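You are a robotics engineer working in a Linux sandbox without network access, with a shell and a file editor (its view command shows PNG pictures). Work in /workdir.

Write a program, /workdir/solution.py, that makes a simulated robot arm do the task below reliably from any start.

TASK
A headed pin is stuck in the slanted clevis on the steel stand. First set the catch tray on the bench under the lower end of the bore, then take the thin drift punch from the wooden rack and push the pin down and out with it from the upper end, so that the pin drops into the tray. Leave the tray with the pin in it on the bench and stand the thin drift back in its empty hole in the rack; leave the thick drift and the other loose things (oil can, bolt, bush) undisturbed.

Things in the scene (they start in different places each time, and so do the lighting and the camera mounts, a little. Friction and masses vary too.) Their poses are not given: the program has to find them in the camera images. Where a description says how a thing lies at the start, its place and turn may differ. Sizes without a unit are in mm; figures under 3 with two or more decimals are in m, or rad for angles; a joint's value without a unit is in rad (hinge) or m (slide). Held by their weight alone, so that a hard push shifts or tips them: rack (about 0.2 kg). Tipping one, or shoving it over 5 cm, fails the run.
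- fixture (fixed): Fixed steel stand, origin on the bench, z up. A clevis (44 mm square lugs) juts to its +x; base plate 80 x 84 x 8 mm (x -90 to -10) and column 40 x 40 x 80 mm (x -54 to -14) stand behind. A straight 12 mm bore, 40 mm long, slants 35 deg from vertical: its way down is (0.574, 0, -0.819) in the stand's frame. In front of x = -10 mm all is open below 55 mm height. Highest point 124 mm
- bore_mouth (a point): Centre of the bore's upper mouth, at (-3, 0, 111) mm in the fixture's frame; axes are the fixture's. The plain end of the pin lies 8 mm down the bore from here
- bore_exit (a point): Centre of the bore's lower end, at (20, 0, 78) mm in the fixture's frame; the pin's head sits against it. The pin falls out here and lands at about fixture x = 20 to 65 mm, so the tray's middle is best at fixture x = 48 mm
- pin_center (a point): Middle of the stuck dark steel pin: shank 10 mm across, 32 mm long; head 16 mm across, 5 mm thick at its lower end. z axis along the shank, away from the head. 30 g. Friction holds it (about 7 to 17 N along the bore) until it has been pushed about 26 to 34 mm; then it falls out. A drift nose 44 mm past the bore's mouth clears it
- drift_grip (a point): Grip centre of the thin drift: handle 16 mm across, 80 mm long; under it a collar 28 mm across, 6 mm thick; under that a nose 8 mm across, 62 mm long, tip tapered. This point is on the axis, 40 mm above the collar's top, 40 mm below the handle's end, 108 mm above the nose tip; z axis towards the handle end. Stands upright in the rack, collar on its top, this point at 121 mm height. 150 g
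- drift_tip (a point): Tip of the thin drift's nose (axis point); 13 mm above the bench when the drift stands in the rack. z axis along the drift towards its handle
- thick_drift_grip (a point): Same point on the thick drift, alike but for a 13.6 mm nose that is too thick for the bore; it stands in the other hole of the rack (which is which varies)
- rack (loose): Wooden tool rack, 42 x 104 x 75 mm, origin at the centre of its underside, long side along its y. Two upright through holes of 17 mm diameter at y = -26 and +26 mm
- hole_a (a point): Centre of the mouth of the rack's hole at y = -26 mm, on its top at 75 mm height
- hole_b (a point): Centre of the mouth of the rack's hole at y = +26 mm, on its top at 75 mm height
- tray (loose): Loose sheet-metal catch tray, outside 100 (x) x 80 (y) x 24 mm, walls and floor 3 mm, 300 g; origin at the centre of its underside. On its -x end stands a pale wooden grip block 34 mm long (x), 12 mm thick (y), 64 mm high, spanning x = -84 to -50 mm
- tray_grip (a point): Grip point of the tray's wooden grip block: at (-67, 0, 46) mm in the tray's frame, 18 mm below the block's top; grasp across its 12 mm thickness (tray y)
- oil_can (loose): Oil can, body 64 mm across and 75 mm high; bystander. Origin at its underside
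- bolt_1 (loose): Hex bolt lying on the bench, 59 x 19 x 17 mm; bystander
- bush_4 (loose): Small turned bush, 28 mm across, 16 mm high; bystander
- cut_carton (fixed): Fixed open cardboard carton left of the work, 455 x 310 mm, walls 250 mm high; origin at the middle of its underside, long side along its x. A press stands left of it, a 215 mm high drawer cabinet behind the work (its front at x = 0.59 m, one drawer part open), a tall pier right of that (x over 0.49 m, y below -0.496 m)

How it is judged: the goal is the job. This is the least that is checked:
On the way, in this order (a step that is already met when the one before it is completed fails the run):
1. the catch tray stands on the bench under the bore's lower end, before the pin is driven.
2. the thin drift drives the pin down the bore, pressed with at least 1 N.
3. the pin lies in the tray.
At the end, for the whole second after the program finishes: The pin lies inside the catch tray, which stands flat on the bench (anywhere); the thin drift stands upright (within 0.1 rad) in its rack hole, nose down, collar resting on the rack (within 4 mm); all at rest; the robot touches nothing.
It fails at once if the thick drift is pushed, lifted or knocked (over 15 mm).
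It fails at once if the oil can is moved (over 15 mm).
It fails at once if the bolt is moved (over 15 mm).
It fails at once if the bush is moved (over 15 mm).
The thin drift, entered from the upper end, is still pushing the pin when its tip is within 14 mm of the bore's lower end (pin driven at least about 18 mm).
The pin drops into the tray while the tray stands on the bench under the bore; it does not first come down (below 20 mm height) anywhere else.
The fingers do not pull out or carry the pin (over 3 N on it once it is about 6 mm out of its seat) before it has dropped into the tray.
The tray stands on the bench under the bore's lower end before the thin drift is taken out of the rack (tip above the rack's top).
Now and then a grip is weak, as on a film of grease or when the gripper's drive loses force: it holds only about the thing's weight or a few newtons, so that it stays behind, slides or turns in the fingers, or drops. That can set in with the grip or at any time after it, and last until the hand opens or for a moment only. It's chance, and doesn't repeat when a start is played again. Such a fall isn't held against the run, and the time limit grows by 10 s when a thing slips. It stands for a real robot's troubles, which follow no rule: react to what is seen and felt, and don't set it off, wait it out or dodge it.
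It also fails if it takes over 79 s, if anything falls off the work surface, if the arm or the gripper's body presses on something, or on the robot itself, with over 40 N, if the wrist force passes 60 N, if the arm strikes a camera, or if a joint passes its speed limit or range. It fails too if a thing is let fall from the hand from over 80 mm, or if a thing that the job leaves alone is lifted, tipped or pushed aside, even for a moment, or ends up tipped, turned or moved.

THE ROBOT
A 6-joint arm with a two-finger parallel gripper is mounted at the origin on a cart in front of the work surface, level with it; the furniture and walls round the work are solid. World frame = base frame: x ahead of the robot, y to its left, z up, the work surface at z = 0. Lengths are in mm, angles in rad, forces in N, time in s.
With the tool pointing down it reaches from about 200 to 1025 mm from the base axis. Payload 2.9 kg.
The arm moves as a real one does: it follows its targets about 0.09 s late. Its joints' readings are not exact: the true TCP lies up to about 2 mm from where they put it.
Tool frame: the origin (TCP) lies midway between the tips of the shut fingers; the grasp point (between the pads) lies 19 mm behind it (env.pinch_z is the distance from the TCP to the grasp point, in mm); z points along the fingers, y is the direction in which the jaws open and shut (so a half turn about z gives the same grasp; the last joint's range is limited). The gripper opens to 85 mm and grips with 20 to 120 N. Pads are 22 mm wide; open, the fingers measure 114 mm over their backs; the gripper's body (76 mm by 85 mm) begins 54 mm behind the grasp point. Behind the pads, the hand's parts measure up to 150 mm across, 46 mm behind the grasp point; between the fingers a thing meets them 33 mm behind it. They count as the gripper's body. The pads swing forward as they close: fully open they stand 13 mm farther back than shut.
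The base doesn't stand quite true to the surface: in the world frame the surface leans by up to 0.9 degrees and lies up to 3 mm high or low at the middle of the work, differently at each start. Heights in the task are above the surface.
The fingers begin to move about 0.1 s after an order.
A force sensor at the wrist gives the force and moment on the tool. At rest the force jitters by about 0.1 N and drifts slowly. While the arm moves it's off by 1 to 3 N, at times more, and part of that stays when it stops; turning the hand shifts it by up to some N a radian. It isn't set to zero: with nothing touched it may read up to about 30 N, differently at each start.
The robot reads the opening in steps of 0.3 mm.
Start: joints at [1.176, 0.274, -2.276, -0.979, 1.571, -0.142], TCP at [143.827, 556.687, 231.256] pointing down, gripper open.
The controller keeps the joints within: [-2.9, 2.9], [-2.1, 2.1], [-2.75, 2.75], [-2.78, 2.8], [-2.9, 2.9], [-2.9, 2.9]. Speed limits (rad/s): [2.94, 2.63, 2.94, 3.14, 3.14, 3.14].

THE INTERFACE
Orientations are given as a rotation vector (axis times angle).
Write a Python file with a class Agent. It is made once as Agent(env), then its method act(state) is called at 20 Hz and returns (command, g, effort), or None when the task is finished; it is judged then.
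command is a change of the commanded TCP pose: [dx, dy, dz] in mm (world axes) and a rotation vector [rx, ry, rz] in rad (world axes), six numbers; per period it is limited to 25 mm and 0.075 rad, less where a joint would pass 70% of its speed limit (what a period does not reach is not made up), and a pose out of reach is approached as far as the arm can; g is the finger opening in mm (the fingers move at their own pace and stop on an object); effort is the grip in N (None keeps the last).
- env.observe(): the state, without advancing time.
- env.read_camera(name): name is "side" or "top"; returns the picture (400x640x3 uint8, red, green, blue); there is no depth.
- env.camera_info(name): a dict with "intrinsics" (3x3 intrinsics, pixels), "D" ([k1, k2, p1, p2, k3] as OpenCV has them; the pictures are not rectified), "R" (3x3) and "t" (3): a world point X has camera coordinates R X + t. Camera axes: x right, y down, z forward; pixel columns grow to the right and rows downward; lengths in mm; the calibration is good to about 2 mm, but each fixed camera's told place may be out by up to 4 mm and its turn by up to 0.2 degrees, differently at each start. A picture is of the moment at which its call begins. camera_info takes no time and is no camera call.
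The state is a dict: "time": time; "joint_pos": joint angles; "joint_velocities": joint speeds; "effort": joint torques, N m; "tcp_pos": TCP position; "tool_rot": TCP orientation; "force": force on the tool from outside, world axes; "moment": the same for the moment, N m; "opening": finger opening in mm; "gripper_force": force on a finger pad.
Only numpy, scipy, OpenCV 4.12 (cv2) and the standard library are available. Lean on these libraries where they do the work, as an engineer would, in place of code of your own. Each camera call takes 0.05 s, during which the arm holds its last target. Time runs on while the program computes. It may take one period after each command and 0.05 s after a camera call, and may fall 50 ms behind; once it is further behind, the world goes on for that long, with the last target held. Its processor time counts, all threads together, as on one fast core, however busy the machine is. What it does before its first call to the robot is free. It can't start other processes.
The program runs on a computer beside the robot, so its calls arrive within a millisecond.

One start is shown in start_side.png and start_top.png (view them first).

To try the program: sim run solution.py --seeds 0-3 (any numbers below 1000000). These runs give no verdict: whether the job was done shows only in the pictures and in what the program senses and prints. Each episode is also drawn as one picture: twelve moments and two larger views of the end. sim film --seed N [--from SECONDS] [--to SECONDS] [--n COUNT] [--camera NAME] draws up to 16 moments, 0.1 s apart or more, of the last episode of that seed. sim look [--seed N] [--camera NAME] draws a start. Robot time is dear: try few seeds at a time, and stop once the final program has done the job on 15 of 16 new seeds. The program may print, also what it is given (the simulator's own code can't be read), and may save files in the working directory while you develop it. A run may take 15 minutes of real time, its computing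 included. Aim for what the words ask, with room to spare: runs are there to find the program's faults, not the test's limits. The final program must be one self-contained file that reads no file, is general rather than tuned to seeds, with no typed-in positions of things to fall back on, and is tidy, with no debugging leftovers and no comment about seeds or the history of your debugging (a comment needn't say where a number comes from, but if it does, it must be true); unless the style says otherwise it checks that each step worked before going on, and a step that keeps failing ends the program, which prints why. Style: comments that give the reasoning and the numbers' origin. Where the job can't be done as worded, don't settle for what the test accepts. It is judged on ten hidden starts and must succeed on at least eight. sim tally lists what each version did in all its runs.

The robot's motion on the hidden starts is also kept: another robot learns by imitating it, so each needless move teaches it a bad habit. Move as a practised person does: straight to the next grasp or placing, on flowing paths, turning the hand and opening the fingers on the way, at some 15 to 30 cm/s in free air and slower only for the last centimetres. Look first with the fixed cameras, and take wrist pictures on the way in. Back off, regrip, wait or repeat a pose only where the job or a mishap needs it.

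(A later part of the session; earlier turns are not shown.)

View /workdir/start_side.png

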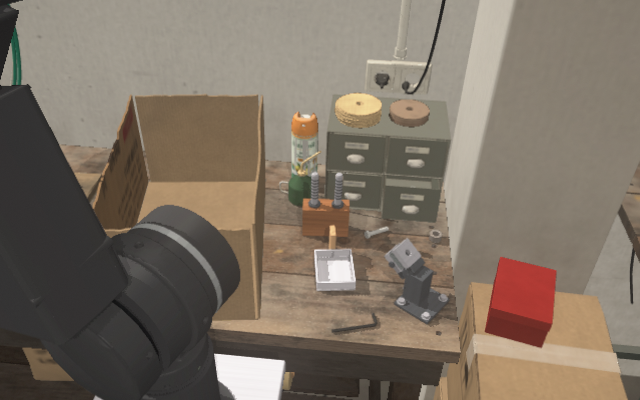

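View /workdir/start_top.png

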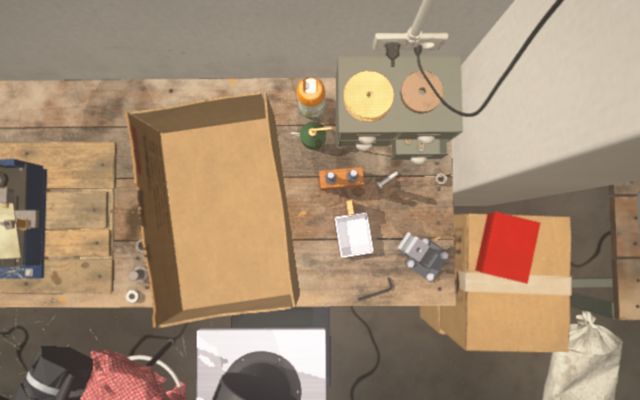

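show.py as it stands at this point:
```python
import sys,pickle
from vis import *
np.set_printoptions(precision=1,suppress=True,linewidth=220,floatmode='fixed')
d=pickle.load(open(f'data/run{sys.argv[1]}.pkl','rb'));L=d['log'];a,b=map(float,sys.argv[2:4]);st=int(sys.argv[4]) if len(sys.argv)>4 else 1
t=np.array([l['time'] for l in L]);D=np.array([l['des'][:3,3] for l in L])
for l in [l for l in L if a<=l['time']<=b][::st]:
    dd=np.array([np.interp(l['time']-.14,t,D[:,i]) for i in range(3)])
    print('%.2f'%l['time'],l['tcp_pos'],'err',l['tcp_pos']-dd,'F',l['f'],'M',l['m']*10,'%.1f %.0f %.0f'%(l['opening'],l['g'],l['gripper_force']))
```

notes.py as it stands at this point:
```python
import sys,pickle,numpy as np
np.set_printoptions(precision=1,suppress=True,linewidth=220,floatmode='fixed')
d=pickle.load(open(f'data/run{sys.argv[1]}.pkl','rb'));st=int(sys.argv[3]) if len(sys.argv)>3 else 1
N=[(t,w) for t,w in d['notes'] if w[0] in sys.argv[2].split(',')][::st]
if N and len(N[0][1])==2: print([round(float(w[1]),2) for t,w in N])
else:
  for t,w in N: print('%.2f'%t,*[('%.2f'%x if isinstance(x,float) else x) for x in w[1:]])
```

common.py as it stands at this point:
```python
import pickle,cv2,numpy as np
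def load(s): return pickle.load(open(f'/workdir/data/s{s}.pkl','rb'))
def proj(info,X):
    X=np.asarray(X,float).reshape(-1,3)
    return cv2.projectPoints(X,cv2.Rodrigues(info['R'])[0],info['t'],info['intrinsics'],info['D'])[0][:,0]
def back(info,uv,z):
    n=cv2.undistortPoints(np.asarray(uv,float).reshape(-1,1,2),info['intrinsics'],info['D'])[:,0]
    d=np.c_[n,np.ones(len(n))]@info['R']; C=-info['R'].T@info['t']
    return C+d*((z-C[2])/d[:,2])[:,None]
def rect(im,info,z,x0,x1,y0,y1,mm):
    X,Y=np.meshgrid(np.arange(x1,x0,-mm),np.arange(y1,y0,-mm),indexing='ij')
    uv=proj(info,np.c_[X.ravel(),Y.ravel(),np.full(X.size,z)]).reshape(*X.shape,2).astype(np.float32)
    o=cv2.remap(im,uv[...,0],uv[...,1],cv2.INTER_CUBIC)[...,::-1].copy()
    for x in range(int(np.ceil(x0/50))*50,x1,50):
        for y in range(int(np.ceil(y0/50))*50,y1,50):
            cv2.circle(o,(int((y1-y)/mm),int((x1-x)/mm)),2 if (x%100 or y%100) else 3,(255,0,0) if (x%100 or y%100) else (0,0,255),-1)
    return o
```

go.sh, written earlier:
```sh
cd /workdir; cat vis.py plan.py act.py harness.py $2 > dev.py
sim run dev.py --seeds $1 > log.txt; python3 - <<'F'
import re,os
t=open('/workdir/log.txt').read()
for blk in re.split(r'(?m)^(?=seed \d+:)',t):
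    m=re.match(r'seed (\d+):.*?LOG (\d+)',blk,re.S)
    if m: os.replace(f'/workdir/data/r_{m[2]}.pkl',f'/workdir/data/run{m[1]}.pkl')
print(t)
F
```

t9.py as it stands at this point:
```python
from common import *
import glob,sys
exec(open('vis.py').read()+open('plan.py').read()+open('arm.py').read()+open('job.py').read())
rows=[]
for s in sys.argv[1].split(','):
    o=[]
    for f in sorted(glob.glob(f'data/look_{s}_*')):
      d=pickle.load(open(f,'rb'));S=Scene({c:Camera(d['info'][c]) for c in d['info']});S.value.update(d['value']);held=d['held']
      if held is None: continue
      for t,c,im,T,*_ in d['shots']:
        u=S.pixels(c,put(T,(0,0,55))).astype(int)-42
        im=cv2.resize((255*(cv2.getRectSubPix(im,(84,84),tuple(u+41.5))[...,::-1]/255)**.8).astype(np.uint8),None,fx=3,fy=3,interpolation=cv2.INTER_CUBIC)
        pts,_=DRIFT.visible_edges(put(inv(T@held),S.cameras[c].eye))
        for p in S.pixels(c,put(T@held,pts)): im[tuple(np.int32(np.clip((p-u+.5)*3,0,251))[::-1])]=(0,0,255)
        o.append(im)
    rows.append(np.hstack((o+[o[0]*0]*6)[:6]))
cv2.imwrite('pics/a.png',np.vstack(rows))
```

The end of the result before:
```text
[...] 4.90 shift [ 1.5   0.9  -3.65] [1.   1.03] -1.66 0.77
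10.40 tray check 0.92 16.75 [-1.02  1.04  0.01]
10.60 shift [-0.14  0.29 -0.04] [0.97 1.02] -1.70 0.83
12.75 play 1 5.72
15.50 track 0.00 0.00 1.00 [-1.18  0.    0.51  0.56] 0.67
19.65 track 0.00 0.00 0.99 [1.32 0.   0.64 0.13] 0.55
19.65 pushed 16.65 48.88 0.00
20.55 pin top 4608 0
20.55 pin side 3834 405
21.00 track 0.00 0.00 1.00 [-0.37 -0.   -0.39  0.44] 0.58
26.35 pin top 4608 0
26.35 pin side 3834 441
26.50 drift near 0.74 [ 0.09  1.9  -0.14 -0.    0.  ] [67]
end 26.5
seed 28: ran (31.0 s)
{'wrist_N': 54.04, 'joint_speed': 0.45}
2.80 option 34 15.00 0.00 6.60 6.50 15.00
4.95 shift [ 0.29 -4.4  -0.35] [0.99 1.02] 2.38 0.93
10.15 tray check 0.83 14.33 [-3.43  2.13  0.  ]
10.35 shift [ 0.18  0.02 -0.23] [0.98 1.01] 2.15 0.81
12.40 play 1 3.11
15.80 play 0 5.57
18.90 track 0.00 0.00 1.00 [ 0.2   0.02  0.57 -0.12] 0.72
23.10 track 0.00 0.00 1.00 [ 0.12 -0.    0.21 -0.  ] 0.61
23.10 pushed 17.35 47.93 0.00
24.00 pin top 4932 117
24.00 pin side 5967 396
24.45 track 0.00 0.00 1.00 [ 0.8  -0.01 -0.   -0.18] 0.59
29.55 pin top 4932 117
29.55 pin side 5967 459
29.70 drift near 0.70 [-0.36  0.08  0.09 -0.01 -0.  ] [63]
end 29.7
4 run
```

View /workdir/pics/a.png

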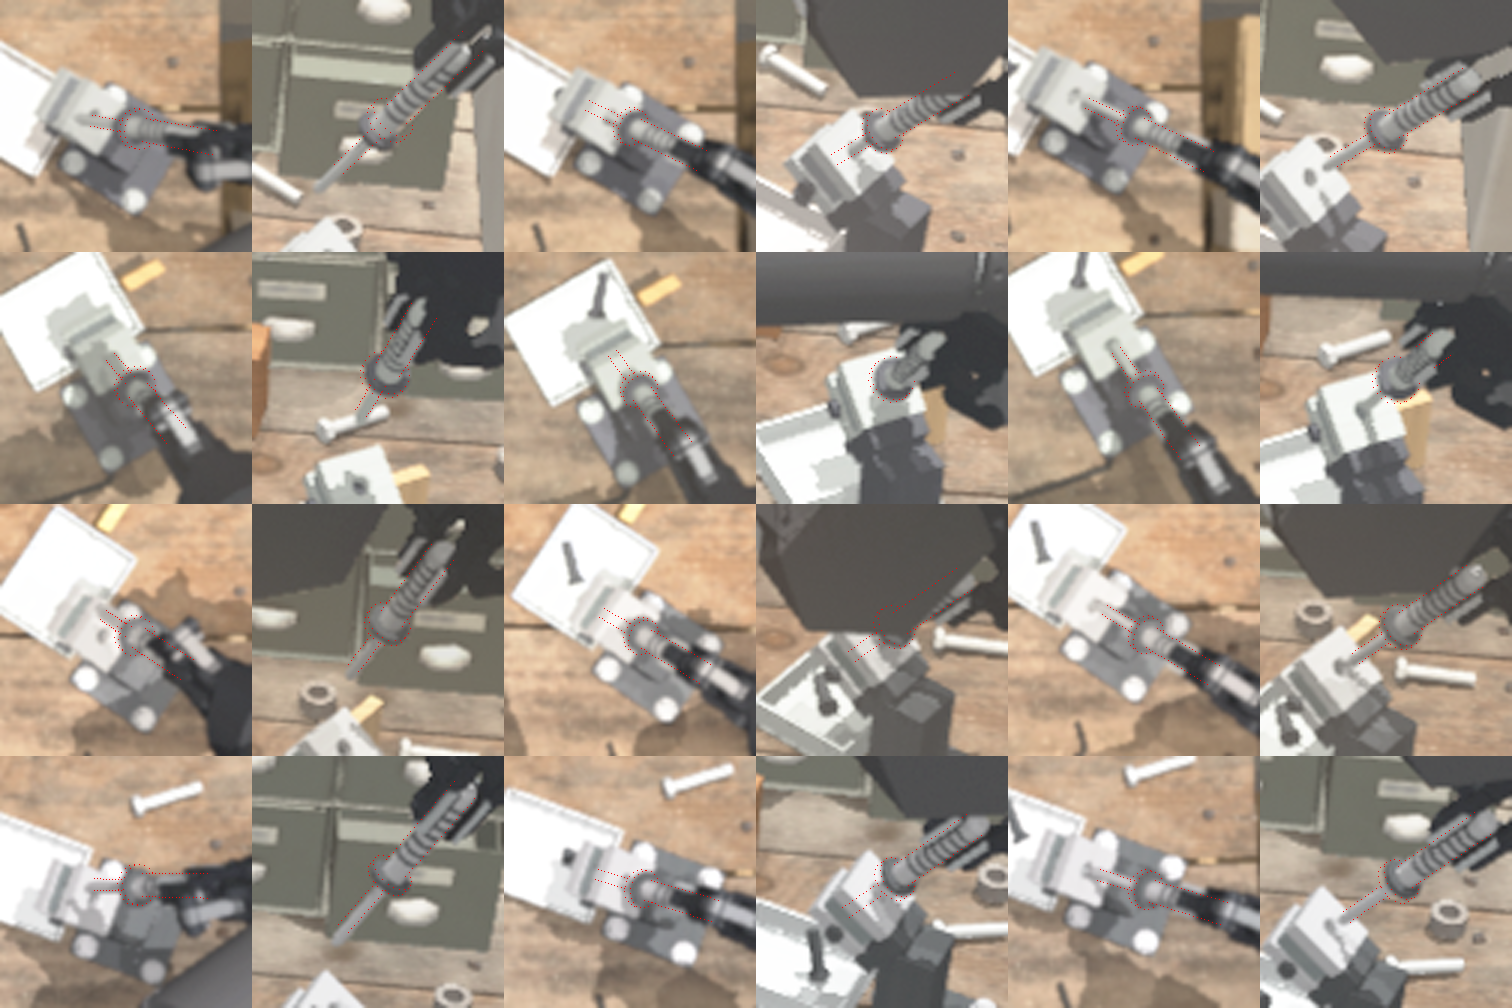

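```bash
cd /workdir; cat > peaks.py <<'E'
import sys,pickle,numpy as np
for s in sys.argv[1].split(','):
    d=pickle.load(open(f'data/run{s}.pkl','rb'));L=d['log'];F=np.array([l['force'] for l in L]);t=[l['time'] for l in L]
    from scipy.ndimage import median_filter
    e=np.linalg.norm(F-median_filter(F,(61,1),mode='nearest'),axis=1);out=[]
    for k in np.argsort(-e):
        if e[k]>19 and all(abs(t[k]-o[0])>.6 for o in out): out.append((round(t[k],2),round(e[k]),[w[0] for tt,w in d['notes'] if tt<=t[k]+.01][-1]))
    print(s,out)
E
python3 peaks.py 9,13,22,28; python3 show.py 13 5.9 6.7 2; python3 show.py 13 13.3 14.5 3; python3 notes.py 13 borne
cat > t10.py <<'E'
from common import *
import glob,sys
exec(open('vis.py').read()+open('plan.py').read()+open('arm.py').read()+open('job.py').read())
o=[]
for s in (9,22,28):
    fs=sorted(glob.glob(f'data/look_{s}_*'));v=pickle.load(open(fs[3],'rb'))['value']
    for f in fs[1:3]:
      d=pickle.load(open(f,'rb'));S=Scene({c:Camera(d['info'][c]) for c in d['info']});S.value.update(v)
      t,c,im,T,*_=d['shots'][1]
      u=S.pixels(c,put(T,(0,0,-270))).astype(int)-32
      im=cv2.resize((255*(cv2.getRectSubPix(im,(64,64),tuple(u+31.5))[...,::-1]/255)**.6).astype(np.uint8),None,fx=4,fy=4,interpolation=cv2.INTER_CUBIC)
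      for z in (-289.5,-250):
        for p in S.pixels(c,put(T,[(31*np.cos(a),31*np.sin(a),z) for a in np.arange(0,6.28,.2)])): im[tuple(np.int32(np.clip((p-u+.5)*4,0,255))[::-1])]=(0,0,255)
      o.append(im)
cv2.imwrite('pics/a.png',np.hstack(o))
E
python3 t10.py
```

View /workdir/pics/a.png

```text
9 [(8.15, 52, 'down'), (6.3, 19, 'gripped')]
13 [(23.6, 48, 'down')]
22 [(8.3, 69, 'down')]
28 [(8.1, 70, 'down')]
5.90 [ 464.8 -173.6   39.7] err [ 0.1 -1.0  2.8] F [-0.4  0.3  0.9] M [ 0.0 -0.2 -0.1] 29.0 0 0
6.00 [ 465.4 -173.7   40.0] err [ 0.7 -1.0  3.0] F [ 1.2 -5.9  4.4] M [-11.9  -1.6   6.2] 15.1 0 37
6.10 [ 465.5 -173.8   40.1] err [ 0.8 -1.1  3.2] F [-0.4 -0.1  3.4] M [ 0.1  4.0 -0.1] 11.2 0 44
6.20 [ 465.6 -173.7   39.9] err [ 0.9 -1.1  3.0] F [ 0.2 -1.4  5.8] M [-2.4  1.8  0.4] 11.2 0 45
6.30 [ 465.6 -173.7   39.9] err [ 0.9 -1.1  2.8] F [-0.6  1.1 -0.2] M [ 2.0  0.6 -0.5] 11.5 0 20
6.40 [ 465.2 -173.5   40.0] err [ 0.5 -0.9  1.8] F [ 1.1 -0.0 -0.5] M [-0.1 -2.1  0.2] 11.5 0 18
6.50 [ 464.6 -173.2   43.2] err [-0.1 -0.6  1.1] F [ 0.2 -0.3 -1.7] M [-0.1 -0.4  0.6] 11.5 0 15
6.60 [ 465.6 -173.6   50.1] err [ 1.1 -0.5  2.8] F [-0.8  0.8 -1.0] M [ 1.6  0.3 -0.4] 11.5 26 12
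6.70 [ 467.7 -173.5   54.1] err [3.6 1.3 3.5] F [-1.4 -2.1  1.4] M [-3.8  2.0  0.8] 11.5 26 17
13.30 [ 469.0 -169.4   39.4] err [0.7 0.3 2.7] F [-0.7 -4.7  7.7] M [-10.3   4.9   6.2] 15.4 0 36
13.45 [ 469.0 -169.6   39.4] err [0.6 0.0 2.8] F [-0.4  1.9  7.2] M [ 6.5  5.6 -2.3] 11.2 0 45
13.60 [ 469.0 -169.6   39.4] err [0.6 0.0 2.7] F [-0.4  2.0  7.2] M [ 6.5  5.6 -2.3] 11.2 0 45
13.75 [ 468.2 -169.2   40.3] err [-0.2  0.4  0.8] F [ 0.4  0.0 -3.9] M [-0.8 -3.5  0.2] 11.2 0 43
13.90 [ 468.4 -169.4   48.9] err [0.2 0.7 1.8] F [ 0.1  0.3 -2.8] M [ 0.2 -2.6 -0.1] 11.2 0 43
14.05 [ 466.5 -175.7   55.7] err [1.4 0.6 3.7] F [-0.6  1.4 -1.9] M [ 0.7 -2.5 -0.3] 11.2 0 43
14.20 [ 457.4 -192.0   56.3] err [-1.0  0.1  1.4] F [-1.6  1.6 -4.0] M [-0.3 -2.4 -0.1] 11.2 0 43
14.35 [ 449.4 -212.8   57.3] err [-2.6  0.0  0.2] F [-2.1  1.0 -2.1] M [-0.0 -0.1 -0.1] 11.2 0 41
14.50 [ 444.8 -233.5   58.1] err [-2.6  0.8 -0.1] F [-4.4 -1.7 -2.6] M [-3.0 -0.6  0.5] 11.0 26 39
[0.26, 1.06, 1.04, 0.96, 0.9, 0.89, 0.97, 1.09, 1.14, 1.16, 0.9, 0.66, 0.49, 1.02, 0.94, 0.84, 0.83, 0.86, 0.96, 1.01, 1.03, 1.01, 0.98, 0.96, 0.97, 1.01, 1.05, 1.03, 1.06, 1.07, 1.15, 1.12, 1.08]
```

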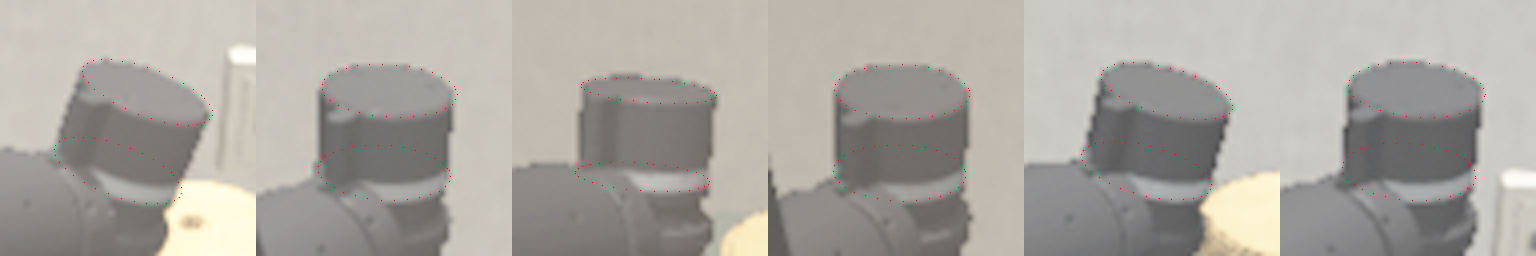

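```bash
cd /workdir; wc -l vis.py plan.py arm.py job.py harness.py; cat go.sh; cat harness.py; cat vis.py
```

```bash
cd /workdir; cat plan.py arm.py
```

```bash
cd /workdir; cat job.py
```

```text
  467 vis.py
  223 plan.py
  175 arm.py
  825 job.py
   29 harness.py
 1719 total
cd /workdir; cat vis.py plan.py arm.py job.py harness.py $2 > dev.py
sim run dev.py --seeds $1 > log.txt; python3 - <<'F'
import re,os,glob
t=open('/workdir/log.txt').read()
for blk in re.split(r'(?m)^(?=seed \d+:)',t):
    m=re.match(r'seed (\d+):.*?LOG (\d+)',blk,re.S)
    if not m: continue
    if os.path.exists(f'data/r_{m[2]}.pkl'): os.replace(f'data/r_{m[2]}.pkl',f'data/run{m[1]}.pkl')
    for f in glob.glob(f'data/look_{m[1]}_*'): os.remove(f)
    for f in glob.glob(f'data/k_{m[2]}_*'): os.replace(f,f.replace(f'k_{m[2]}',f'look_{m[1]}'))
print('\n'.join(l.strip().replace('peaks (forces smoothed over 0.04 s; joint_speed as a share of its limit): ','') for l in t.splitlines() if not re.search('LOG|printed:|drawn',l)))
F


import pickle
_Agent, _Shot = Agent, Shot
SHOTS = []
class Shot(_Shot):
    def __init__(s, env, view):
        t = env.observe()['time']; _Shot.__init__(s, env, view); s.t = t
class Agent(_Agent):
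    def __init__(s, env):
        _Agent.__init__(s, env); s.id = time.time_ns(); print('LOG', s.id); s.log = []; s.notes = []
        np.set_printoptions(precision=2, suppress=True, linewidth=200)
    def look(s):
        sh = _Agent.look(s)
        pickle.dump(dict(shots=[(x.t, x.view, x.raw, x.tool, x.centres, x.radii) for x in sh], held=s.held, hole=s.hole, value=dict(s.scene.value), info={c: s.env.camera_info(c) for c in ('top', 'side')}), open('/workdir/data/k_%d_%05.2f.pkl' % (s.id, sh[0].t), 'wb'))
        return sh
    def note(s, *w):
        s.notes.append((s.arm.state['time'], w))
        if w[0] not in QUIET: print('%.2f' % s.arm.state['time'], *[('%.2f' % x if isinstance(x, float) else x) for x in w])
    def act(s, st):
        try: r = _Agent.act(s, st)
        except Exception:
            import traceback; print(traceback.format_exc()); r = None
        s.log.append(dict(st, des=tool_pose(s.arm.q), g=s.arm.opening, f=s.arm.force(), m=s.arm.moment()))
        if r is None:
            n = s.id; print('end %.1f' % st['time'])
            pickle.dump(dict(log=s.log, notes=s.notes, shots=SHOTS, value=s.scene.value, info={c: s.env.camera_info(c) for c in ('top', 'side')}), open('/workdir/data/r_%d.pkl' % n, 'wb'))
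        return r
QUIET = ('block', 'roll', 'lifted', 'route', 'drift grasp', 'gripped', 'down', 'across', 'cap', 'borne', 'feel', 'push', 'pull', 'tray', 'rack', 'stand', 'oil can', 'bolt', 'bush', 'carton')
import functools
import itertools
import time
from collections import deque

import cv2
import numpy as np
from scipy.ndimage import map_coordinates
from scipy.optimize import least_squares
from scipy.spatial.transform import Rotation
from scipy.stats import binom

cv2.setNumThreads(1)
UP = np.array([0.0, 0.0, 1.0])
PERIOD = 0.05
THINKING = object()  # yielded between slices of a computation, so that the arm can move meanwhile


# ---------------------------------------------------------------- poses and solids

def unit(v):
    return v / np.linalg.norm(v, axis=-1, keepdims=True)


def turn(rotvec):
    return cv2.Rodrigues(np.asarray(rotvec, float))[0]


def rotvec(R):
    return Rotation.from_matrix(R).as_rotvec()


def pose(p=(0, 0, 0), R=np.eye(3)):
    T = np.eye(4)
    T[:3, :3], T[:3, 3] = R, p
    return T


def flat(x, y, yaw, z=0.0):
    return pose((x, y, z), turn((0, 0, yaw)))


def inv(T):
    return pose(-T[:3, :3].T @ T[:3, 3], T[:3, :3].T)


def put(T, pts):
    """Points moved by a pose, or by each of an array of poses."""
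    if T.ndim == 2:
        return np.asarray(pts, float) @ T[:3, :3].T + T[:3, 3]
    return pts @ T[..., :3, :3].swapaxes(-1, -2) + T[..., None, :3, 3]


class Solid:
    """A box, or a cylinder along its own z. `paint` is its rough look from above."""

    def __init__(self, centre, size, R=np.eye(3), round_=False, paint=None):
        self.T, self.half = pose(centre, R), np.asarray(size, float) / 2
        self.round, self.paint = round_, paint
        self.T_inv = inv(self.T)

    def distance(self, pts):
        """Signed distance of points (given in the parent frame) from the surface."""
        p = np.abs(put(self.T_inv, pts))
        if self.round:
            d = [np.hypot(p[..., 0], p[..., 1]) - self.half[0], p[..., 2] - self.half[2]]
        else:
            d = [p[..., i] - self.half[i] for i in range(3)]
        outside = np.sqrt(sum(np.maximum(k, 0) ** 2 for k in d))
        return outside + np.minimum(np.maximum.reduce(d), 0)

    def moved(self, T):
        T = T @ self.T
        return Solid(T[:3, 3], 2 * self.half, T[:3, :3], self.round, self.paint)

    def corners(self):
        if self.round:
            a = np.linspace(0, 2 * np.pi, 16, endpoint=False)
            ring = np.c_[np.cos(a), np.sin(a)]
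        else:
            ring = np.array([(1, 1), (-1, 1), (-1, -1), (1, -1)])
        return put(self.T, [(*r, z) * self.half for z in (1, -1) for r in ring])

    def outline(self, eye, parts, step=4.0):
        """Points and tangents along the "top" rim, "bottom" rim and "sides" as seen from `eye`."""
        pts, tangents = [], []

        def line(a, b):
            n = max(2, int(np.linalg.norm(b - a) / step))
            pts.append(a + np.outer((np.arange(n) + 1) / (n + 1), b - a))
            tangents.append(np.tile(unit(b - a), (n, 1)))

        r, _, h = self.half
        ring = np.array([(1, 1, 0), (-1, 1, 0), (-1, -1, 0), (1, -1, 0)]) * self.half
        for name, z in (("top", h), ("bottom", -h)):
            if name in parts and self.round:
                a = np.linspace(0, 2 * np.pi, max(12, int(2 * np.pi * r / step)), endpoint=False)
                pts.append(np.c_[r * np.cos(a), r * np.sin(a), np.full(len(a), z)])
                tangents.append(np.c_[-np.sin(a), np.cos(a), 0 * a])
            elif name in parts:
                for i in range(4):
                    line(ring[i - 1] + z * UP, ring[i] + z * UP)
        if "sides" in parts:
            if self.round:
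                side = r * unit(np.cross(UP, put(self.T_inv, eye)))
                ring = [side, -side]
            for c in ring:
                line(c - h * UP, c + h * UP)
        return put(self.T, np.vstack(pts)), np.vstack(tangents) @ self.T[:3, :3].T


def box(x, y, z, **kw):
    """Box from its three (low, high) ranges."""
    spans = np.array([x, y, z], float)
    return Solid(spans.mean(1), np.ptp(spans, axis=1), **kw)


def rod(a, b, diameter, **kw):
    """Cylinder from point a to point b (its "top" end)."""
    a, b = np.asarray(a, float), np.asarray(b, float)
    R = Rotation.align_vectors([unit(b - a)], [UP])[0].as_matrix()
    return Solid((a + b) / 2, (diameter, diameter, np.linalg.norm(b - a)), R, round_=True, **kw)


def distance(solids, pts):
    return np.minimum.reduce([s.distance(pts) for s in solids])


class Model:
    """A thing: the solids it is made of, and which of their edges show well in a picture."""

    def __init__(self, solids, edges=(), period=2 * np.pi):
        self.solids, self.edges, self.period = solids, edges, period

    def at(self, T):
        return [s.moved(T) for s in self.solids]

    def visible_edges(self, eye):
        pts, tangents = map(np.vstack, zip(*(s.outline(eye, parts) for s, parts in self.edges)))
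        rays = pts[:, None] + unit(eye - pts)[:, None] * np.array([3, 8, 16, 28, 42, 60, 80, 105])[:, None]
        # An edge seen nearly end-on is too short in the picture to be placed.
        seen = (distance(self.solids, rays).min(1) > -0.2) & (np.abs((tangents * unit(eye - pts)).sum(1)) < 0.9)
        return pts[seen], tangents[seen]


# Paint is (brightness, warmth), see `looks`; the values are read off the top camera's pictures.
BENCH_PAINT, DARK, STEEL, WHITE = (0.62, 0.24, 0), (0.42, 0, 0), (0.72, 0.02, 0), (0.95, 0.01, 0)
# Middles of the two search areas: the bench between carton, cabinet and pier, and the bench left of it.
WORK_MIDDLE, CARTON_SIDE = (450, -260), (450, 100)

SLANT = np.radians(35)
BORE_DIR = np.array([np.sin(SLANT), 0, -np.cos(SLANT)])
MOUTH = np.array([-3.0, 0, 111])
_plate = box((-90, -10), (-42, 42), (0, 8), paint=DARK)
_column = box((-54, -14), (-20, 20), (0, 80), paint=DARK)
_clevis = Solid(MOUTH + 20 * BORE_DIR, (44, 44, 40), turn((0, -SLANT, 0)), paint=STEEL)
_washers = [rod((x, y, 8), (x, y, 10), 18, paint=WHITE) for x in (-79, -21) for y in (-31, 31)]
STAND = Model([_plate, *_washers, _column, _clevis],
              [(_plate, ["top", "bottom"]), (_column, ["top", "sides"]), (_clevis, ["top", "bottom"]),
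               *((w, ["top"]) for w in _washers)])

_pan = box((-50, 50), (-40, 40), (0, 24), paint=WHITE)
_block = box((-84, -50), (-6, 6), (0, 64), paint=(0.85, 0.3, 0))
TRAY = Model([_pan, _block], [(_pan, ["top", "sides"]), (_block, ["top", "sides"])])

# The drift's frame is at the tip of its nose, z towards the handle.
_nose, _collar, _handle = (rod((0, 0, a), (0, 0, b), d, paint=p) for a, b, d, p in
                           ((0, 62, 8, STEEL), (62, 68, 28, DARK), (68, 148, 16, STEEL)))
DRIFT = Model([_nose, _collar, _handle],
              [(rod((0, 0, 8), (0, 0, 62), 8), ["sides"]), (_collar, ["top", "bottom"]), (_handle, ["sides"])])
# Lying down, it rests on its collar and the end of its handle: a slope of (14 - 8) / 80.
LYING = pose((0, 0, 14), turn((0, np.pi / 2 + 0.075, 0))) @ pose(-68 * UP)
LYING_DRIFT = Model(DRIFT.at(LYING))

HOLES = (-26.0, 26.0)
_wood = box((-21, 21), (-52, 52), (0, 75), paint=(0.6, 0.55, 0))
_collars = [rod((0, y, 75), (0, y, 81), 28, paint=DARK) for y in HOLES]
_handles = [rod((0, y, 81), (0, y, 161), 16, paint=STEEL) for y in HOLES]
RACK = Model([_wood, *_collars, *_handles], [(_wood, ["top", "sides"])], np.pi)

_brass = (0.85, 0.33, 0)
OIL_CAN = Model([box((-52, -30), (-3, 3), (15, 50), paint=WHITE), rod((0, 0, 0), (0, 0, 62), 64, paint=(0.25, 0, 0.25)),
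                 rod((0, 0, 62), (0, 0, 75), 44, paint=(0.3, 0, 0.25)), rod((0, 0, 75), (0, 0, 84), 20, paint=_brass),
                 rod((0, 0, 84), (2, 0, 110), 5, paint=_brass), rod((2, 0, 108), (52, 0, 147), 4, paint=_brass)])
CARTON = Model([box((-228, 228), (-147, 147), (0, 3), paint=(0.68, 0.33, 0)),
                *(box((x - 2, x + 2), (-147, 147), (0, 250), paint=(0.35, 0.33, 0)) for x in (-226, 226)),
                *(box((-228, 228), (y - 2, y + 2), (0, 250), paint=(0.4, 0.33, 0)) for y in (-145, 145))], period=np.pi)
CARTON_BULK = box((-228, 228), (-152, 152), (0, 250))  # with room for its bulging walls
BOLT = Model([box((-30, 30), (-5, 5), (0, 17), paint=WHITE)], period=np.pi)
BUSH = Model([rod((0, 0, 0), (0, 0, 16), 28, paint=(0.8, 0.1, 0)), rod((0, 0, 15), (0, 0, 16), 16, paint=(0.5, 0.2, 0))], period=0.1)


# ---------------------------------------------------------------- cameras

class Camera:
    def __init__(self, info):
        self.K, self.D, self.R = (np.asarray(info[k], float) for k in ("intrinsics", "D", "R"))
        self.eye = -self.R.T @ np.asarray(info["t"], float)

    def project(self, pts, error=np.zeros(6)):
        """Pixels of world points; `error` corrects the told place (mm) and turn (rad)."""
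        c = (np.asarray(pts, float) - self.eye - error[:3]) @ (turn(error[3:]) @ self.R).T
        x, y = c[..., 0] / c[..., 2], c[..., 1] / c[..., 2]
        k1, k2, p1, p2, k3 = self.D
        r2 = x * x + y * y
        k = 1 + r2 * (k1 + r2 * (k2 + r2 * k3))
        u = x * k + 2 * p1 * x * y + p2 * (r2 + 2 * x * x)
        v = y * k + 2 * p2 * x * y + p1 * (r2 + 2 * y * y)
        return np.stack([u * self.K[0, 0] + self.K[0, 2], v * self.K[1, 1] + self.K[1, 2]], -1)

    def on_plane(self, pixel, z):
        ray = np.append(cv2.undistortPoints(np.array([[pixel]], float), self.K, self.D)[0, 0], 1) @ self.R
        return self.eye + ray * (z - self.eye[2]) / ray[2]


def looks(image):
    """Brightness, warmth and greenness. The last two are colour ratios, so shadows hardly change
    them: wood is warm, steel is not, and only the oil can is green."""
    r, g, b = cv2.split(image.astype(np.float32))
    return np.dstack([(r + g + b) / 765, (r - b) / (r + b + 1), (2 * g - r - b) / (2 * g + r + b + 1)])


def search(cam, seen, model, near, reach, yaws, shrink=1):
    """Best (score, x, y, yaw) of a model standing on the bench within `reach` pixels of `near`.
    The model is painted as the camera would see it there and matched by normalised correlation."""
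    weight = np.float32([1, 2.5, 2.5])
    corners = [s.corners() for s in model.solids]
    best = (-1.0,)
    for yaw in yaws:
        hulls = [cam.project(put(flat(*near, yaw), c)) / shrink for c in corners]
        low = np.floor(np.vstack(hulls).min(0)).astype(int) - 3
        w, h = np.ceil(np.vstack(hulls).max(0)).astype(int) + 4 - low
        patch = np.full((h, w, 3), BENCH_PAINT, np.float32)
        for s, hull in zip(model.solids, hulls):
            cv2.fillConvexPoly(patch, cv2.convexHull(np.int32((hull - low) * 16)), s.paint, shift=4)
        r = reach // shrink
        start = np.maximum(low - r, 0)
        window = seen[start[1]:low[1] + h + r, start[0]:low[0] + w + r]
        scores = cv2.matchTemplate(window * weight, cv2.GaussianBlur(patch, (3, 3), 0.7) * weight,
                                   cv2.TM_CCOEFF_NORMED)
        _, score, _, at = cv2.minMaxLoc(scores)
        if score > best[0]:
            pixel = cam.project((*near, 0)) + (start + at - low) * shrink
            best = (score, *cam.on_plane(pixel, 0)[:2], yaw)
        yield THINKING
    return best


def paint_out(cam, seen, solids):
    for s in solids:
        hull = cv2.convexHull(np.int32(np.round(cam.project(s.corners()))))
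        cv2.fillConvexPoly(seen, hull, BENCH_PAINT)
        cv2.polylines(seen, [hull], True, BENCH_PAINT, 3)


def find(cam, seen, model, near=WORK_MIDDLE, reach=100):
    """Score and (x, y, yaw) of a model: a wide search at half resolution, then a fine one round the
    hit, either way round. The find is painted out of `seen`, so that no other thing claims it."""
    step = np.radians(15)
    yaws = np.arange(0, model.period, step)
    shrink = 2 if len(yaws) > 1 else 1
    _, x, y, yaw = yield from search(cam, cv2.pyrDown(seen) if shrink > 1 else seen, model, near, reach, yaws, shrink)
    yaws = [yaw + flip + d for flip in np.arange(0, model.period, np.pi) for d in step * np.linspace(-1, 1, 9)]
    score, x, y, yaw = yield from search(cam, seen, model, (x, y), 6, yaws)
    paint_out(cam, seen, model.at(flat(x, y, yaw)))
    return score, np.array([x, y, yaw])


def light(image):
    """The picture in linear light, where blur leaves an edge in its place."""
    return (255 * (np.arange(256, dtype=np.float32) / 255) ** 2.2)[image]


def edge_strength(image, pixels, normals, offsets):
    """Colour step across each edge point, at each offset (pixels) along its normal."""
    tangents = normals[:, ::-1] * (1, -1)
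    steps = 0
    for along in (-0.7, 0.7):
        for across in (-0.6, 0.6):
            at = (pixels + along * tangents)[:, None] + normals[:, None] * (offsets + across)[:, None]
            steps = steps + np.sign(across) * cv2.remap(image, at.astype(np.float32), None, cv2.INTER_LINEAR)
    return np.linalg.norm(steps, axis=2) / 2


class Scene:
    """Everything the pictures tell: one least-squares estimate of the things' poses, the bench's
    height and lean and the two cameras' errors, from model edges matched to picture edges."""

    def __init__(self, cameras):
        self.cameras, self.value, self.prior, self.sigma = cameras, {}, {}, {}
        self.sightings, self.contrast = {}, {}
        # The spreads are a little over half of the limits that the task states.
        for name in cameras:
            self.add(name, np.zeros(6), [2.3] * 3 + [0.002] * 3)
        self.add("bench", np.zeros(3), [3, 0.008, 0.008])

    def add(self, name, value, sigma=(20, 20, 0.3)):
        self.value[name], self.prior[name] = np.array(value, float), np.array(value, float)
        self.sigma[name] = np.array(sigma, float)

    def forget(self, name):
        self.sightings = {k: s for k, s in self.sightings.items() if k[0] != name}

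    def bench(self):
        """The bench's frame: the world frame, leaned and lifted about the middle of the work."""
        z, *lean = self.value["bench"]
        R, middle = turn((*lean, 0)), np.array([*WORK_MIDDLE, 0])
        return pose(middle - R @ middle + z * UP, R)

    def pose(self, name):
        return self.bench() @ flat(*self.value[name])

    def corrected(self, place):
        """A place that was found with the top camera as told, with its error and the bench's taken out."""
        pixel = self.cameras["top"].project((*place[:2], 0))
        fit = least_squares(lambda p: self.pixels("top", put(self.bench(), (*p, 0))) - pixel, place[:2])
        return np.array([*fit.x, place[2]])

    def on_bench(self, T):
        T = inv(self.bench()) @ T
        return np.array([T[0, 3], T[1, 3], np.arctan2(T[1, 0], T[0, 0])])

    def pixels(self, view, pts):
        return self.cameras[view].project(pts, self.value[view])

    def sight(self, name, view, image, model, where, reach=0, hidden=None):
        """Match the edges of `model`, posed at where(), to a picture. With `reach`, the outline is
        first slid by up to that many pixels onto its best place. Returns the share of edges found."""
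        T, eye = where(), self.cameras[view].eye
        pts, tangents = model.visible_edges(put(inv(T), eye))
        if hidden is not None:
            clear = ~hidden(eye, put(T, pts))
            pts, tangents = pts[clear], tangents[clear]
        self.sightings.pop((name, view), None)
        if len(pts) < 8:
            return 0.0
        pixels = self.pixels(view, put(T, pts))
        normals = unit(self.pixels(view, put(T, pts + tangents)) - pixels + 1e-9)[:, ::-1] * (1, -1)
        if reach:
            offsets = np.arange(-1.5 * reach, 1.5 * reach + 0.1, 0.5)
            # The root keeps a few glaring edges from outvoting many faint ones.
            strength = np.sqrt(edge_strength(image, pixels, normals, offsets))
            shifts = np.mgrid[-reach:reach + 0.1:0.5, -reach:reach + 0.1:0.5].reshape(2, -1).T
            index = np.rint((shifts @ normals.T - offsets[0]) * 2).astype(int)
            pixels = pixels + shifts[strength[np.arange(len(pts)), index].sum(1).argmax()]
        offsets = np.arange(-2, 2.1, 0.25)
        strength = edge_strength(image, pixels, normals, offsets)
        peak = (strength * np.exp(-offsets ** 2 / 4.5)).argmax(1)
        # The edge lies at the centre of the colour step's peak.
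        top = strength[np.arange(len(pts)), peak]
        weights = np.maximum(strength - 0.7 * top[:, None], 0) * (np.abs(offsets - offsets[peak, None]) <= 1)
        self.contrast[name, view] = np.sqrt(top).mean()
        found = (top > 3) & (np.abs(offsets[peak]) < 1.6)
        across = (weights @ offsets) / (weights.sum(1) + 1e-9) + (pixels * normals).sum(1)
        if found.sum() >= 8:
            self.sightings[name, view] = (where, pts[found], normals[found], across[found], len(pts))
        return found.mean()

    def scores(self, poses, shot, model):
        """How well the model's edges meet a picture's edges at each of many nearby poses."""
        middle = poses[len(poses) // 2]
        pts, tangents = model.visible_edges(put(inv(middle), self.cameras[shot.view].eye))
        scores = []
        for part in np.array_split(poses, 1 + len(poses) // 200):
            pixels, ahead = (self.pixels(shot.view, put(part, p)).reshape(-1, 2) for p in (pts, pts + tangents))
            strength = edge_strength(shot.shades, pixels, unit(ahead - pixels + 1e-9)[:, ::-1] * (1, -1), np.zeros(1))
            scores.append(np.sqrt(strength).reshape(len(part), -1).mean(1))
            yield THINKING
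        return np.concatenate(scores)

    def misfit(self, key):
        where, pts, normals, across, _ = self.sightings[key]
        return (self.pixels(key[1], put(where(), pts)) * normals).sum(1) - across

    def agreement(self, name):
        """The share of a thing's edges in view that lie within 0.7 pixel of where they should."""
        keys = [k for k in self.sightings if k[0] == name]
        return sum((np.abs(self.misfit(k)) < 0.7).sum() for k in keys) / max(sum(self.sightings[k][-1] for k in keys), 1)

    def solve(self, names, things=None, rounds=4):
        """Adjust the named unknowns to the sightings (of `things` only, if given)."""
        keys = [k for k in self.sightings if things is None or k[0] in things]
        cuts = np.cumsum([len(self.value[n]) for n in names])[:-1]
        prior, sigma, now = (np.concatenate([d[n] for n in names]) for d in (self.prior, self.sigma, self.value))

        def residuals(x):
            self.value.update(zip(names, np.split(prior + x * sigma, cuts)))
            if not keys:
                return x
            # A false edge is given less say: beyond 0.4 pixel, its cost grows only as a logarithm.
            e = np.concatenate([self.misfit(k) for k in keys]) / 0.4
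            return np.r_[x, 0.6 * np.sign(e) * np.sqrt(np.log1p(e * e))]

        x = (now - prior) / sigma
        for _ in range(rounds):
            x = least_squares(residuals, x, method="lm", max_nfev=2).x
            residuals(x)
            yield THINKING


# ---------------------------------------------------------------- the arm

PINCH = 18.7
SHOULDER, UPPER_ARM, FOREARM, OFFSET, WRIST, HAND = 321.53, 458.04, 366.68, 81.52, 240.66, 226.9
_FLANGE = np.array([[0.0, 0, 1], [0, -1, 0], [1, 0, 0]])


def tool_pose(q):
    """Forward kinematics."""
    pitch = np.cumsum([q[1], -q[2], q[3]])
    lengths = np.array([UPPER_ARM, FOREARM, WRIST])
    base = turn((0, 0, q[0]))
    R = base @ turn((0, pitch[2], 0)) @ turn((0, 0, q[4] - np.pi / 2)) @ turn((q[5], 0, 0)) @ _FLANGE
    wrist = base @ (lengths @ np.sin(pitch), OFFSET, SHOULDER + lengths @ np.cos(pitch))
    return pose(wrist + HAND * R[:, 2], R)


def wrist_frames(T):
    """For tool poses (..., 4, 4): joint 5's centre, joint 1's angle, the direction of joints 2 to 4
    and that of the wrist link from joint 4 to joint 5."""
    centre = T[..., :3, 3] - HAND * T[..., :3, 2]
    x, y = centre[..., 0], centre[..., 1]
    q1 = np.arctan2(y, x) - np.arcsin(np.minimum(OFFSET / np.hypot(x, y), 1))
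    axis = np.stack([-np.sin(q1), np.cos(q1), 0 * q1], -1)
    return centre, q1, axis, unit(np.cross(T[..., :3, 2], axis))


def joints(T):
    """Inverse kinematics, in the elbow-up posture that the arm starts in."""
    centre, q1, axis, link = wrist_frames(T)
    out = np.cross(axis, UP)
    r, z = (centre - WRIST * link) @ out, centre[2] - WRIST * link[2] - SHOULDER
    bend = np.arccos(np.clip((r * r + z * z - UPPER_ARM ** 2 - FOREARM ** 2) / (2 * UPPER_ARM * FOREARM), -1, 1))
    q2 = np.arctan2(r, z) - np.arctan2(FOREARM * np.sin(bend), UPPER_ARM + FOREARM * np.cos(bend))
    pitch = np.arctan2(link @ out, link[2])
    q5 = np.arccos(-T[:3, 2] @ axis)
    q6 = np.arctan2(-T[:3, 1] @ link, T[:3, 0] @ link)
    return np.array([q1, q2, -bend, pitch - q2 - bend, q5, q6])


@functools.cache
def hand_balls(opening):
    """The hand as balls (x, y, z, radius) in the tool frame, for openings up to about 50 mm.
    The sizes are the task's; the taper of the body and the run of the links are from pictures."""
    w = opening / 2
    balls = [(0, 0, -s, r) for s, r in ((138, 39), (155, 39), (175, 38), (200, 35), (230, 34), (258, 34))]
    balls += [(x, y, -88, 15) for x in (-9, 9) for y in (-14, 14)]
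    balls += [(x, y, -110, 19) for x in (-13, 13) for y in (-24, 0, 24)]
    # Pad, fingertip link, outer link and inner link: (y, distance behind the TCP) of both ends, half width.
    for a, b, half in (((w + 7, 7), (w + 7, 32), 11), ((w + 10, 39), (w + 26, 53), 13),
                       ((w + 31, 62), (55 + w / 3, 96), 12), ((w + 8, 48), (16, 80), 19)):
        balls += [(i * (half - 7), j * y, -s, 7.5) for y, s in np.linspace(a, b, 4) for i in (-1, 1) for j in (-1, 1)]
    return np.array(balls, float)


def arm_balls(T, opening):
    """Centres (..., n, 3) and radii (n) of balls that cover the hand and the wrist at tool poses T."""
    hand = hand_balls(opening)
    centre, _, axis, link = (v[..., None, :] if v.ndim == T.ndim - 1 else v for v in wrist_frames(T))
    tube = centre - link * np.linspace(60, 180, 7)[:, None]
    joint4 = centre - WRIST * link
    housing = joint4 - axis * np.array([35, 60, 85, 105])[:, None]
    a = np.linspace(0, 2 * np.pi, 10, endpoint=False)[:, None]
    disc = joint4 + 27 * (link * np.cos(a) + np.cross(axis, link) * np.sin(a))
    fingers = put(T, hand[:, :3])
    return (np.concatenate([fingers, tube, housing, disc], -2),
            np.r_[hand[:, 3], [41] * 7, [57] * 4, [20] * 10])
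```

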